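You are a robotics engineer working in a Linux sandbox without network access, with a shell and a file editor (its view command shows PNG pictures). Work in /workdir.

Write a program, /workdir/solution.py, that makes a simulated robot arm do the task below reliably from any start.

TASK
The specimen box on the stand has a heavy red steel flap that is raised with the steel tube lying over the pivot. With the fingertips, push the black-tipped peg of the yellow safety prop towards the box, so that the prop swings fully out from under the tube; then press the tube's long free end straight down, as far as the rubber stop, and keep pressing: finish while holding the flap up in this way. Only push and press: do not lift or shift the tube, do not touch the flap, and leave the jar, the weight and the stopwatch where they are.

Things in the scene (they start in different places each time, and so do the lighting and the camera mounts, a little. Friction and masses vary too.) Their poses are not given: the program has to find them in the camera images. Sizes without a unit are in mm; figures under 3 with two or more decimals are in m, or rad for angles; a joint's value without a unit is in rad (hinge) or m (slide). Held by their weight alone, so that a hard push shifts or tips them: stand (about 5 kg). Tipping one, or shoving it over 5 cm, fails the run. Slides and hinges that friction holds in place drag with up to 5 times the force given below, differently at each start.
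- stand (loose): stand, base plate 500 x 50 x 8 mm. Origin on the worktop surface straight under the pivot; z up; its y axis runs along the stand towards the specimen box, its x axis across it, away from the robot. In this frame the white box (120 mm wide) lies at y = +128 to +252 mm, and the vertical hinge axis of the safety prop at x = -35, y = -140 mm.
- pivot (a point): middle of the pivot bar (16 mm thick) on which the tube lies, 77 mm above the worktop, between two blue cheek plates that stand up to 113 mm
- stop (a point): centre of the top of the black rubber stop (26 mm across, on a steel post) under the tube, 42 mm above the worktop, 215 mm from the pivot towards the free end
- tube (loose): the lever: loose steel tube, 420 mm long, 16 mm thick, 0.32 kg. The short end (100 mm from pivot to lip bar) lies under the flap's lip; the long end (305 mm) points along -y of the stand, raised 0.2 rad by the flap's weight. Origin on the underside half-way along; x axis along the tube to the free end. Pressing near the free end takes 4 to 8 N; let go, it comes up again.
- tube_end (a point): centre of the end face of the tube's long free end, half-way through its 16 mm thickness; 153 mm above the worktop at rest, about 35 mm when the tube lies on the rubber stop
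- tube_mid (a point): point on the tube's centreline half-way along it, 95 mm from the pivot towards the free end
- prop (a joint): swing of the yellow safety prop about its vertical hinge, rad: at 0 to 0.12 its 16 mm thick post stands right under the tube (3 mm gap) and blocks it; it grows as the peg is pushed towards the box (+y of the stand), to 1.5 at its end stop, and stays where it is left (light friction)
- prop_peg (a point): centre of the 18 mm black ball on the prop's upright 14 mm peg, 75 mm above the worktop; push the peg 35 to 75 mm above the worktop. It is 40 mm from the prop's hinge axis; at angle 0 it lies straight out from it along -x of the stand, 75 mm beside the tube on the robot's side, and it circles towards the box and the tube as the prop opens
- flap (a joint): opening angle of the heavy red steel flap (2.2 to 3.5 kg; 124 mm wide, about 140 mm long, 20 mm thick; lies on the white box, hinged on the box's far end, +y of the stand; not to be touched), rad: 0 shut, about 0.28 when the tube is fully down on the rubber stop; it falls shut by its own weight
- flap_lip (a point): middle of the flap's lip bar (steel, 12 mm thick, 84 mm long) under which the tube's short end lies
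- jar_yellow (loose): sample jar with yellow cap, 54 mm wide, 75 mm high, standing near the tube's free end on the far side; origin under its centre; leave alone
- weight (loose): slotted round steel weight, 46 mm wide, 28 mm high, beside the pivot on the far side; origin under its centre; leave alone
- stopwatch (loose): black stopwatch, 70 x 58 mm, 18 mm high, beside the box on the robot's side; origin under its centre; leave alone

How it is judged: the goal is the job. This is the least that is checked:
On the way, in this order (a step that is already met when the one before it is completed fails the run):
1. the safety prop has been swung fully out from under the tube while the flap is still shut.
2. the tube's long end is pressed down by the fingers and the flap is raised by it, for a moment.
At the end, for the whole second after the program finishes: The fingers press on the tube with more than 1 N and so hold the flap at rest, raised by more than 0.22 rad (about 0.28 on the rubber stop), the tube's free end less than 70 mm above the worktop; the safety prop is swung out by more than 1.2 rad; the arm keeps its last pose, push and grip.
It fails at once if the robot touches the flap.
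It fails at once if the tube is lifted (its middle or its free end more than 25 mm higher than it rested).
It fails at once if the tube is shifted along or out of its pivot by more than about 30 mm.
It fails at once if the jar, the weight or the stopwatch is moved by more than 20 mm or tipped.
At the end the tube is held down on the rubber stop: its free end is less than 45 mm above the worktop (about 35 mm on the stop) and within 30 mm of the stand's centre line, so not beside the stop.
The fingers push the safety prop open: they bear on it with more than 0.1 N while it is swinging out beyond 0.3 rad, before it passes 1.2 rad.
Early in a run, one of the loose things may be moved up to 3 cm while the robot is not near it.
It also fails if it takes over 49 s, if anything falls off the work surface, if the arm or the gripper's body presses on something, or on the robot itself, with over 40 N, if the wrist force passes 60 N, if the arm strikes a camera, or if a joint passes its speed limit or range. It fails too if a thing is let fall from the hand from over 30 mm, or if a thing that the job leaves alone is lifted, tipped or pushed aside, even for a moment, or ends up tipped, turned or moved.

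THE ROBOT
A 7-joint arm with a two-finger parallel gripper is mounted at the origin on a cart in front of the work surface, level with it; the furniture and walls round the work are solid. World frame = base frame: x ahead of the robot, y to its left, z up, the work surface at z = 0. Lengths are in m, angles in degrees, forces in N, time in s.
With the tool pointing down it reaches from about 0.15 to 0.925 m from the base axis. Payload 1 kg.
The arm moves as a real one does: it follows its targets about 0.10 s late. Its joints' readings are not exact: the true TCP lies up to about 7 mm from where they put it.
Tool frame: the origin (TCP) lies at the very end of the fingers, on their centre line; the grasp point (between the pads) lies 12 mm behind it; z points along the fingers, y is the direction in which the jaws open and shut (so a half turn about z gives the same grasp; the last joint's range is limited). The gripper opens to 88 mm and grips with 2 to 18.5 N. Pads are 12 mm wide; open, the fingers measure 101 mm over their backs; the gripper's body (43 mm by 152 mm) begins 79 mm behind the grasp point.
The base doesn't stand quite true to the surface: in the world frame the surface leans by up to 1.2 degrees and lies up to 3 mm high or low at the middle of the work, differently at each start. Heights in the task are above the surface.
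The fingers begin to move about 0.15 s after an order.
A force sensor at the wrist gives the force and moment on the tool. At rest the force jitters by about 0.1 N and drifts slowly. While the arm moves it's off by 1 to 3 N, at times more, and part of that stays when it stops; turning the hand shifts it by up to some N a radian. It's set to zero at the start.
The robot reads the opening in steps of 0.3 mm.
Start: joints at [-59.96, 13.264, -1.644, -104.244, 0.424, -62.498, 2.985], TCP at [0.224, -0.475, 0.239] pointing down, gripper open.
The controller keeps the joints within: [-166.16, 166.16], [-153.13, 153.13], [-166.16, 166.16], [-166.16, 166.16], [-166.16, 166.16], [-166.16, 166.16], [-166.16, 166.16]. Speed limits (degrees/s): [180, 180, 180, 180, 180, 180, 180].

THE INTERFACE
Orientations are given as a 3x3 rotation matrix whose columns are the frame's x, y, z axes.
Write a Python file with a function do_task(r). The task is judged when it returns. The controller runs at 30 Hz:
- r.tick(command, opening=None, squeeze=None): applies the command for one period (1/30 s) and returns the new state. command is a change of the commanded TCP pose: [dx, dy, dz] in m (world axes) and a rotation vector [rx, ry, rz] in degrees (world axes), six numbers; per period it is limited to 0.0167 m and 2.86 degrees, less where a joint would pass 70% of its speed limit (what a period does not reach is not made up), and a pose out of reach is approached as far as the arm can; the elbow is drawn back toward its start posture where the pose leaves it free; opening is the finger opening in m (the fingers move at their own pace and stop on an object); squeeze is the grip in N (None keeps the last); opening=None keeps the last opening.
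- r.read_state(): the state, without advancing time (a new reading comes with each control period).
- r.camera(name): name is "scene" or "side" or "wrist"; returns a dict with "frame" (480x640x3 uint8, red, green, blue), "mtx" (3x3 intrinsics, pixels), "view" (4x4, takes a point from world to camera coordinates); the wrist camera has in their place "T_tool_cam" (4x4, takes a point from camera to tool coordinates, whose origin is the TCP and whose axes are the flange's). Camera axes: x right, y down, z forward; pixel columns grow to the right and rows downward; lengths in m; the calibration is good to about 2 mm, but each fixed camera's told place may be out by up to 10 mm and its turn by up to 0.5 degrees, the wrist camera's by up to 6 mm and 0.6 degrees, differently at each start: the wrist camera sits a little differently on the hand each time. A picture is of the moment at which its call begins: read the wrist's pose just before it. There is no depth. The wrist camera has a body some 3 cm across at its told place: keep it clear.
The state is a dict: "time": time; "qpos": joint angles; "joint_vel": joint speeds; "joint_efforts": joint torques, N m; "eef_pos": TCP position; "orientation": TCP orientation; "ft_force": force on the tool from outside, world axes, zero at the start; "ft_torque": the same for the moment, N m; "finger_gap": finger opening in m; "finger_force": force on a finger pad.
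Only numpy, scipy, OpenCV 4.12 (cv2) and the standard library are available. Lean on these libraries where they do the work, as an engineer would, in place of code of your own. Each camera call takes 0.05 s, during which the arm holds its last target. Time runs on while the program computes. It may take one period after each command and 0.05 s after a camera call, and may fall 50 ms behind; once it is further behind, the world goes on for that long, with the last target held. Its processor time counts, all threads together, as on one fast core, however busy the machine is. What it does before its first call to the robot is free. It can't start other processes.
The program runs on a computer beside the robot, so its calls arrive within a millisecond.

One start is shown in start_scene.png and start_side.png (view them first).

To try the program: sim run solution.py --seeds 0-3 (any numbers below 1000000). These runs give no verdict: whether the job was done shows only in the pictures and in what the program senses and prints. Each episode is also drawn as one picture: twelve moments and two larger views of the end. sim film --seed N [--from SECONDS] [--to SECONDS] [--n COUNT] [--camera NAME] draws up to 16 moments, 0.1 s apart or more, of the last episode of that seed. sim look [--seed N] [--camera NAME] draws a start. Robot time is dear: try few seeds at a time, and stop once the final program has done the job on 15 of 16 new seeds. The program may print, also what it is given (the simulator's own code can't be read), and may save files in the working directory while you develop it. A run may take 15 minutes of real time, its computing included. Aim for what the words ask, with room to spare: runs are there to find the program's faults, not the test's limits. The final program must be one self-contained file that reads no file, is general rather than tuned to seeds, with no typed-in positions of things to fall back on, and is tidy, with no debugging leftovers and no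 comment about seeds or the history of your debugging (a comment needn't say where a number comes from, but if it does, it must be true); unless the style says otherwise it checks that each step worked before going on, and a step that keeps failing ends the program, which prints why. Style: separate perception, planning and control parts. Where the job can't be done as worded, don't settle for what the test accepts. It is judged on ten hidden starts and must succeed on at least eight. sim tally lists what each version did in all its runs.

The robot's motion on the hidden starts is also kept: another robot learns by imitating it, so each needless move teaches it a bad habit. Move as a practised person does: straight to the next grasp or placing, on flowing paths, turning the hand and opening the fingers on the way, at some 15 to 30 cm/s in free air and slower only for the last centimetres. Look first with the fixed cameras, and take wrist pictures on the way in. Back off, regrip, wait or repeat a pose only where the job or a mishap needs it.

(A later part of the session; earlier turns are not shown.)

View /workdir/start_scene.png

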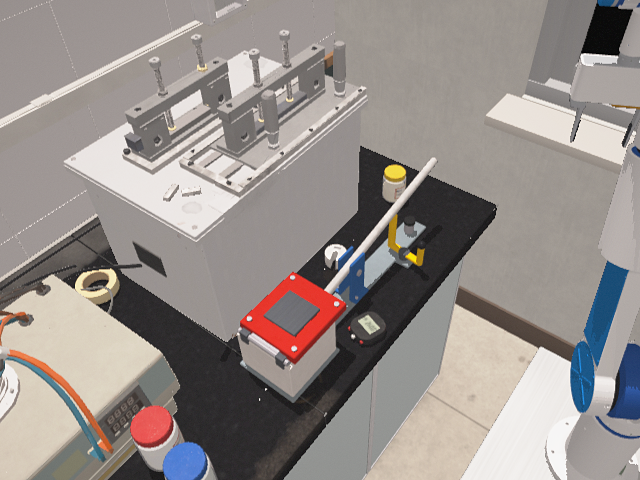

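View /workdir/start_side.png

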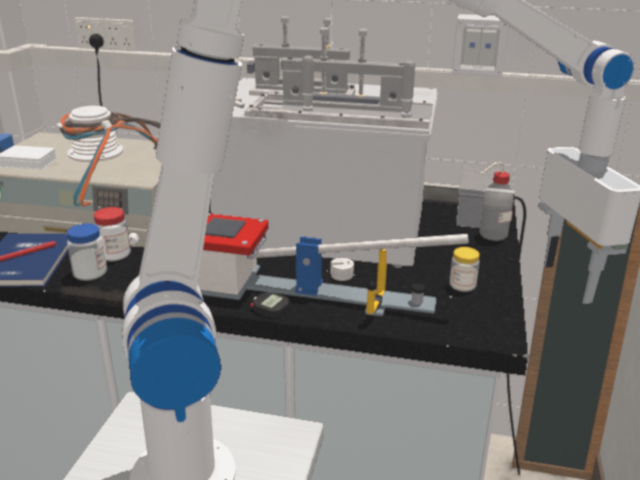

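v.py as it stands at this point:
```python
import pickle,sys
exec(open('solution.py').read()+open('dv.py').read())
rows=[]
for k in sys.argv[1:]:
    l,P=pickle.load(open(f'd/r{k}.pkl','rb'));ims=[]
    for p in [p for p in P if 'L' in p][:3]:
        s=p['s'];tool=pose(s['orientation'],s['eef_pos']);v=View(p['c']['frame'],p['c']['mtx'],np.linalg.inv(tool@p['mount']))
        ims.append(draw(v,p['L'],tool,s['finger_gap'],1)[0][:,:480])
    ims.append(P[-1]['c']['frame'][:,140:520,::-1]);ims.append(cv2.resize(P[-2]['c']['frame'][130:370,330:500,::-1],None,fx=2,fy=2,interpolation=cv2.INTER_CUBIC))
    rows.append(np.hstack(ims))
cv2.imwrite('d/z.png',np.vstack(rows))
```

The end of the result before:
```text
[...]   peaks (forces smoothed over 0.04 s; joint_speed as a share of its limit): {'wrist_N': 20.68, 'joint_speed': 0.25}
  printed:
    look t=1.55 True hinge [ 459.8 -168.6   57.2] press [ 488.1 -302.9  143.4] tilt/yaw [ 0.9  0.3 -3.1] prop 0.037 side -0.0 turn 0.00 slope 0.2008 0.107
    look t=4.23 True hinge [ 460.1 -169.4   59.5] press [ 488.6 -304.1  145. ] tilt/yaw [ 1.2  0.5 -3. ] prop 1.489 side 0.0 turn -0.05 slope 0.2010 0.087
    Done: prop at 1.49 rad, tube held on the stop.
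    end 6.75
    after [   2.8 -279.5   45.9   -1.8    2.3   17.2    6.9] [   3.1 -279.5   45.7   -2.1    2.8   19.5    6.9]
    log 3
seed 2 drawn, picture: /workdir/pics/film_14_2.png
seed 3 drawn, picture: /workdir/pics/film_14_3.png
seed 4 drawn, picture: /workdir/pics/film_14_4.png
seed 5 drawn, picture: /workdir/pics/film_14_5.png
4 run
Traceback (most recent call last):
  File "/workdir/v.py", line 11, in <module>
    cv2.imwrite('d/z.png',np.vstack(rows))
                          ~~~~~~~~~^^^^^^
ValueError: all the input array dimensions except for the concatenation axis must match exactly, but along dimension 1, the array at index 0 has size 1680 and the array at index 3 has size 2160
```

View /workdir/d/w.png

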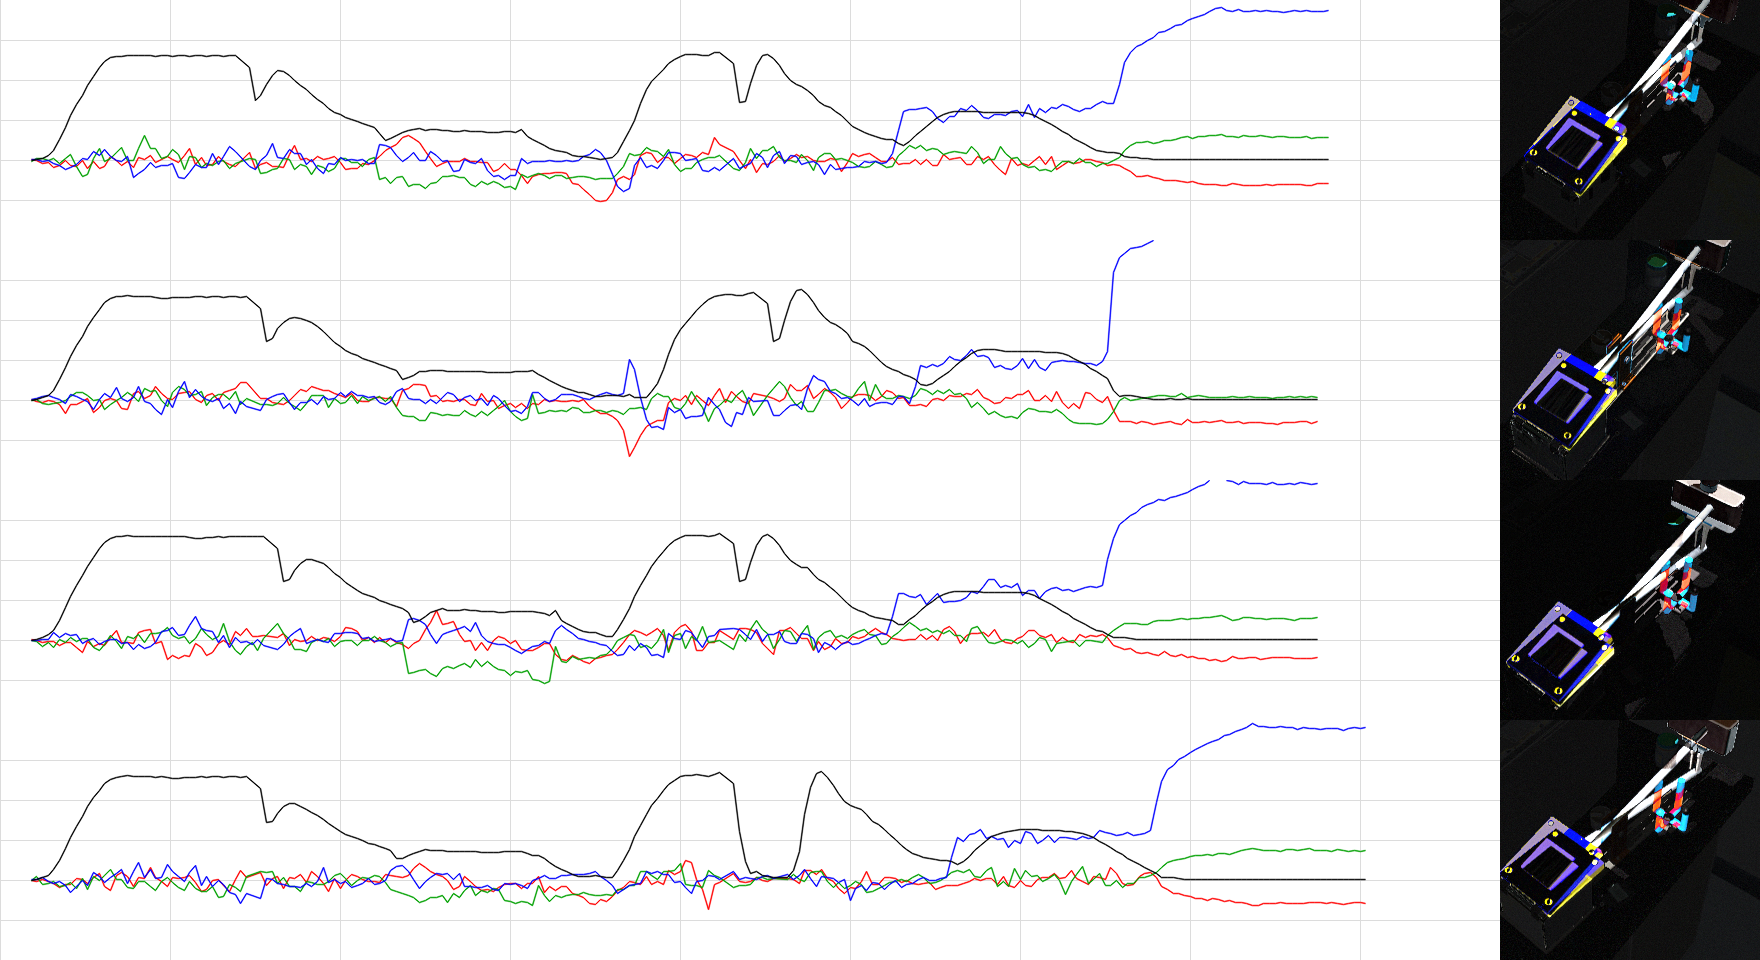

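```bash
cd /workdir; python3 - <<'E'
import pickle,numpy as np
np.set_printoptions(precision=1,suppress=True,linewidth=200,threshold=99999)
for k in (1,2,3,4):
    l=pickle.load(open(f'd/r{k}.pkl','rb'))[0];print(k)
    print(l[(l[:,0]>3.0)&(l[:,0]<3.85)][:,1:10])
l=pickle.load(open(f'd/r2.pkl','rb'))[0];print(l[l[:,0]>6.2][:25,[3,6,9]].T)
l=pickle.load(open(f'd/r1.pkl','rb'))[0];print(l[l[:,0]>6.2][:35,[3,6,9]].T)
E
cat > t5.py <<'E'
import pickle,sys
exec(open('solution.py').read()+open('dv.py').read())
np.set_printoptions(precision=1,suppress=True,linewidth=200)
ims=[]
fo=fit_outline
def fit_outline(view,outline,*a):
    global LL
    L,c=fo(view,outline,*a);LL=L;print('   ',np.bincount(outline.part[c],minlength=3),np.bincount(outline.part,minlength=3),end=' ');return L,c
class R:
    def __init__(s,p):s.p=p
    def read_state(s):return s.p['s']
    def camera(s,n):return s.p['c']
for k in sys.argv[1:]:
    l,P=pickle.load(open(f'd/r{k}.pkl','rb'));P=[p for p in P if 'L' in p]
    for a,p in zip(P[:1],P[1:2]):
        pc=Perception.__new__(Perception);pc.robot=R(p);pc.mount=p['mount'];pc.layout=a['L'].copy()
        print(k,pc.look([0,1,2]),show(LL))
        s=p['s'];tool=pose(s['orientation'],s['eef_pos']);v=View(p['c']['frame'],p['c']['mtx'],np.linalg.inv(tool@p['mount']))
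        ims.append(draw(v,LL,tool,s['finger_gap'],2)[0][:,300:800])
cv2.imwrite('d/z.png',np.hstack(ims))
E
python3 t5.py 1 2 3 4
```

View /workdir/d/z.png

```text
1
[[ -56.5 -103.    55.   -62.1 -106.7   55.6   -1.2   -3.7   -2. ]
 [ -55.3 -102.4   55.   -60.3 -104.9   55.6   -1.9   -1.8    0.2]
 [ -54.2 -101.8   55.   -58.7 -103.8   55.5   -2.9   -2.2   -0.5]
 [ -53.4 -101.4   55.   -57.2 -102.9   55.5   -2.    -1.9   -0.1]
 [ -52.7 -101.1   55.   -55.9 -102.2   55.4   -1.8   -1.7   -0.2]
 [ -52.1 -100.9   55.   -54.8 -101.7   55.4   -1.7   -2.    -0.2]
 [ -51.6 -100.6   55.   -53.9 -101.4   55.4   -1.7   -2.3   -0.1]
 [ -51.  -100.4   55.   -53.1 -101.1   55.3   -1.6   -1.9   -0.1]
 [ -50.4 -100.2   55.   -52.5 -100.9   55.3   -1.6   -1.9   -0.2]
 [ -49.9 -100.    55.   -51.9 -100.7   55.3   -1.7   -2.3   -0.1]
 [ -49.3  -99.8   55.   -51.5 -100.5   55.3   -2.9   -2.2   -0.1]
 [ -48.7  -99.6   55.   -51.3 -100.4   55.2   -3.1   -2.1   -0.1]
 [ -48.2  -99.4   55.   -50.9 -100.3   55.1   -3.7   -2.     0.4]
 [ -47.6  -99.3   55.   -50.7 -100.3   55.1   -4.3   -2.2    0.6]
 [ -47.7  -99.3   55.6  -50.5 -100.1   55.    -5.    -2.4    1.3]
 [ -48.   -99.6   56.4  -50.4 -100.1   55.    -5.2   -2.3    1. ]
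 [ -48.7 -100.    58.2  -50.4 -100.1   55.1   -5.    -2.3   -0.1]
 [ -49.6 -100.7   60.6  -50.5 -100.1   55.3   -4.    -2.3   -1.9]
 [ -50.8 -101.6   63.8  -50.7 -100.    55.9   -2.4   -1.7   -3.3]
 [ -52.2 -102.7   67.6  -50.9  -99.6   57.4   -2.1   -0.8   -3.9]
 [ -53.8 -104.1   72.2  -51.7  -99.2   59.6   -2.5    0.8   -3.5]
 [ -55.6 -105.9   77.4  -52.3  -99.4   62.8   -1.8    0.6   -0.7]
 [ -57.5 -108.1   83.3  -52.1 -100.7   67.4    0.5    0.6    0.3]
 [ -59.4 -111.1   89.7  -52.3 -102.5   72.9    0.9    1.6   -0.9]
 [ -61.1 -114.9   96.7  -53.1 -104.8   79.     0.8    1.1   -0.7]]
2
[[ -60.8 -105.9   55.   -66.7 -110.7   55.6   -0.9   -2.1   -1.4]
 [ -59.1 -104.7   55.   -64.9 -109.2   55.6   -0.4   -2.5   -1.6]
 [ -57.6 -103.7   55.   -63.  -107.9   55.6   -1.    -2.3   -0.8]
 [ -56.3 -102.9   55.   -61.1 -106.3   55.6   -0.4    0.7    0.9]
 [ -55.1 -102.3   55.   -59.4 -105.    55.6   -0.5   -1.7    0.9]
 [ -54.1 -101.8   55.   -57.8 -103.9   55.5    0.1   -1.5    0.2]
 [ -53.3 -101.4   55.   -56.4 -103.1   55.5   -0.2   -1.3   -0.2]
 [ -52.6 -101.1   55.   -55.2 -102.5   55.4   -0.1   -1.4    0. ]
 [ -52.1 -100.8   55.   -54.2 -102.    55.4   -0.2   -1.3    0.7]
 [ -51.5 -100.6   55.   -53.3 -101.7   55.4   -0.1   -1.5    0.7]
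 [ -50.9 -100.4   55.   -52.6 -101.4   55.4   -0.1   -0.9    0.7]
 [ -50.4 -100.2   55.   -52.  -101.1   55.3   -0.1   -1.1    0.4]
 [ -49.8 -100.    55.   -51.5 -100.9   55.3    0.1   -1.6    0.2]
 [ -49.3  -99.8   55.   -51.1 -100.8   55.3   -0.9   -1.6    0.1]
 [ -48.7  -99.6   55.   -50.8 -100.7   55.2   -1.3   -1.3    0.5]
 [ -48.1  -99.4   55.   -50.5 -100.6   55.2   -1.7   -1.3    0.7]
 [ -47.6  -99.3   55.   -50.1 -100.5   55.1   -1.7   -1.6    0.9]
 [ -47.   -99.1   55.   -49.8 -100.4   55.1   -2.    -1.3    0.7]
 [ -46.4  -98.9   55.   -49.4 -100.2   55.    -2.6   -1.5    0.5]
 [ -45.9  -98.7   55.   -49.1 -100.1   54.9   -3.8   -1.8    0.8]
 [ -46.6  -98.7   55.6  -50.1  -99.8   54.9   -7.    -1.     5. ]
 [ -47.   -99.    56.4  -50.3  -99.6   54.8   -6.    -1.1    3.8]
 [ -47.6  -99.5   58.2  -50.1  -99.5   54.9   -4.4   -1.     0.3]
 [ -48.5 -100.1   60.6  -50.1  -99.3   55.    -3.3   -1.2   -2.5]
 [ -49.7 -101.    63.8  -50.5  -98.9   55.4   -2.9    0.2   -3.4]]
3
[[ -64.2 -108.9   55.   -70.8 -113.8   55.1   -0.1   -3.9   -1.3]
 [ -62.5 -107.3   55.   -69.1 -112.1   55.2   -1.2   -4.    -1.7]
 [ -60.7 -105.9   55.   -67.3 -110.6   55.2   -1.3   -3.8   -1.2]
 [ -59.1 -104.7   55.   -65.4 -109.1   55.2   -1.3   -4.9   -0.9]
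 [ -57.6 -103.7   55.   -63.5 -107.8   55.2   -0.9   -5.1   -0.7]
 [ -56.2 -102.9   55.   -61.6 -106.6   55.3   -0.4   -5.5   -0.2]
 [ -55.  -102.2   55.   -59.9 -105.6   55.3   -0.4   -5.2   -0.5]
 [ -54.  -101.7   55.   -58.1 -103.8   55.3   -1.9   -0.8    1.2]
 [ -53.3 -101.4   55.   -56.9 -102.7   55.2   -2.4   -2.6    1.8]
 [ -52.6 -101.1   55.   -55.8 -101.9   55.2   -2.5   -2.9    1.3]
 [ -52.1 -100.9   55.   -54.8 -101.3   55.1   -2.    -2.     0.8]
 [ -51.5 -100.6   55.   -54.1 -100.9   55.1   -2.4   -2.5    0.1]
 [ -51.  -100.4   55.   -53.4 -100.6   55.1   -2.7   -2.3    0.1]
 [ -50.4 -100.2   55.   -52.8 -100.3   55.1   -2.9   -2.1   -0.2]
 [ -50.6 -100.4   55.6  -52.2 -100.1   55.1   -2.3   -2.3   -0.4]
 [ -50.9 -100.6   56.4  -51.7  -99.9   55.2   -2.2   -1.9   -0.6]
 [ -51.6 -101.1   58.2  -51.6  -99.9   55.4   -1.9   -1.8   -0.7]
 [ -52.5 -101.7   60.6  -51.7  -99.9   55.6   -1.8   -1.1   -1.4]
 [ -53.7 -102.6   63.7  -52.1  -99.8   56.4   -1.2   -0.1   -2. ]
 [ -55.2 -103.7   67.6  -52.5  -99.9   58.    -0.3    0.3   -1.9]
 [ -56.8 -105.1   72.1  -53.  -100.2   60.6    0.6    0.7   -0.7]
 [ -58.6 -106.9   77.3  -53.7 -100.9   64.1    1.2    0.6   -1.3]
 [ -60.5 -109.1   83.2  -54.8 -102.    68.3    1.    -1.    -0.5]
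 [ -62.3 -112.1   89.7  -56.3 -103.6   73.2    0.6   -0.7   -1. ]
 [ -63.8 -115.9   96.6  -58.  -105.6   78.7    0.9   -1.1   -1.9]]
4
[[ -59.2 -104.8   55.   -64.9 -109.5   55.6   -0.4   -2.9   -0.4]
 [ -57.7 -103.8   55.   -62.9 -108.1   55.6   -1.1   -2.6   -0.7]
 [ -56.3 -102.9   55.   -61.  -106.9   55.6   -0.4   -2.8   -1. ]
 [ -55.1 -102.3   55.   -59.2 -105.9   55.6   -0.5   -3.2   -0. ]
 [ -54.1 -101.8   55.   -57.6 -104.6   55.6    0.4   -0.7    0.2]
 [ -53.3 -101.4   55.   -56.4 -103.4   55.5   -1.6   -2.     0.6]
 [ -52.7 -101.1   55.   -55.3 -102.5   55.4   -0.8   -2.7    0.2]
 [ -52.1 -100.8   55.   -54.3 -101.9   55.4   -1.3   -1.9    0.2]
 [ -51.5 -100.6   55.   -53.5 -101.5   55.3   -0.8   -2.1    0.5]
 [ -51.  -100.4   55.   -52.8 -101.2   55.3   -0.8   -1.9    0.6]
 [ -50.4 -100.2   55.   -52.4 -101.1   55.3   -1.7   -1.8    0.7]
 [ -49.8 -100.    55.   -52.1 -100.9   55.2   -1.9   -1.8    0.7]
 [ -49.3  -99.8   55.   -51.8 -100.9   55.1   -2.2   -1.6    0.7]
 [ -48.7  -99.6   55.   -51.5 -100.8   55.1   -2.9   -1.8    0.9]
 [ -49.   -99.8   55.6  -51.2 -100.7   55.    -3.    -2.     1. ]
 [ -49.3 -100.    56.4  -50.9 -100.6   55.    -2.5   -2.     0.5]
 [ -50.  -100.5   58.2  -50.7 -100.6   55.2   -2.7   -1.8   -0.1]
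 [ -50.9 -101.1   60.6  -50.8 -100.5   55.4   -2.1   -1.9   -0.7]
 [ -52.1 -102.    63.8  -51.  -100.5   56.2   -1.3   -1.2   -1.7]
 [ -53.5 -103.1   67.6  -51.3 -100.3   57.7   -0.9   -1.2   -1.2]
 [ -55.2 -104.5   72.1  -51.7 -100.3   60.3   -0.1   -0.7   -0.7]
 [ -57.  -106.3   77.4  -52.1 -100.7   63.8   -0.3   -0.7   -0.6]
 [ -58.8 -108.5   83.2  -52.7 -101.7   68.2   -0.6    1.1   -0.5]
 [ -60.7 -111.5   89.7  -54.  -103.2   73.2    0.4    1.1    1.1]
 [ -62.3 -115.3   96.6  -55.6 -105.3   78.8   -0.6    0.5    0.8]]
[[64.7 61.4 58.4 55.7 53.2 51.1 49.2 47.7 46.4 45.4 44.6 44.6 44.6 44.6 44.6 44.6 44.6 44.6 44.6 44.6 44.6 44.6 44.6 44.6 44.6]
 [75.8 71.9 68.2 64.7 61.5 58.6 55.9 53.6 51.5 49.8 49.  48.8 48.8 48.8 48.8 48.8 48.8 48.8 48.7 48.7 48.7 48.7 48.7 48.7 48.7]
 [ 4.9  5.   4.8  4.8  4.7  4.6  4.6  4.3  4.8  6.1 16.  17.8 18.4 18.9 19.1 19.1 19.6 20.  20.3 20.6 20.9 21.3 21.8 21.6 21.3]]
[[49.2 47.7 46.4 45.4 44.6 44.  43.4 42.8 42.2 41.6 41.  40.4 39.8 39.8 39.8 39.8 39.8 39.8 39.8 39.8 39.8 39.8 39.8 39.8 39.8 39.8 39.8 39.8 39.8 39.8 39.8 39.8 39.8 39.8 39.8]
 [59.1 56.7 54.6 52.8 51.2 50.  49.  48.2 47.5 46.9 46.3 45.8 45.6 45.4 45.4 45.4 45.3 45.3 45.3 45.2 45.2 45.2 45.2 45.2 45.2 45.1 45.1 45.1 45.1 45.1 45.1 45.1 45.1 45.1 45.1]
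 [ 6.4  6.9  6.7  6.4  6.1  6.4  6.4  7.   7.3  7.   7.   9.4 12.2 13.4 14.2 14.4 14.9 15.4 15.9 16.  16.4 16.8 17.  17.4 17.7 18.  18.2 18.6 18.9 19.  18.6 18.6 18.8 18.6 18.6]]
    [45 40 35] [45 54 48] 1 True hinge [ 471.5 -233.1   58.1] press [ 508.9 -364.3  145.4] tilt/yaw [ 0.8 -1.   2. ] prop 1.500 side -0.5 turn -0.04 slope 0.2005
    [38 51 38] [38 54 44] 2 True hinge [ 476.9 -195.8   65.1] press [ 516.8 -327.1  151.1] tilt/yaw [0.7 1.4 1.6] prop 1.492 side -0.4 turn -0.11 slope 0.2005
    [37 44 27] [37 54 43] 3 True hinge [ 460.1 -169.4   59.5] press [ 488.6 -304.1  145. ] tilt/yaw [ 1.2  0.5 -3. ] prop 1.489 side 0.0 turn -0.05 slope 0.2010
    [47 41 18] [47 54 48] 4 False hinge [ 464.5 -221.9   60.4] press [ 489.  -356.9  147. ] tilt/yaw [ 0.8  0.3 -5. ] prop 1.498 side -0.5 turn 0.24 slope 0.2010
```

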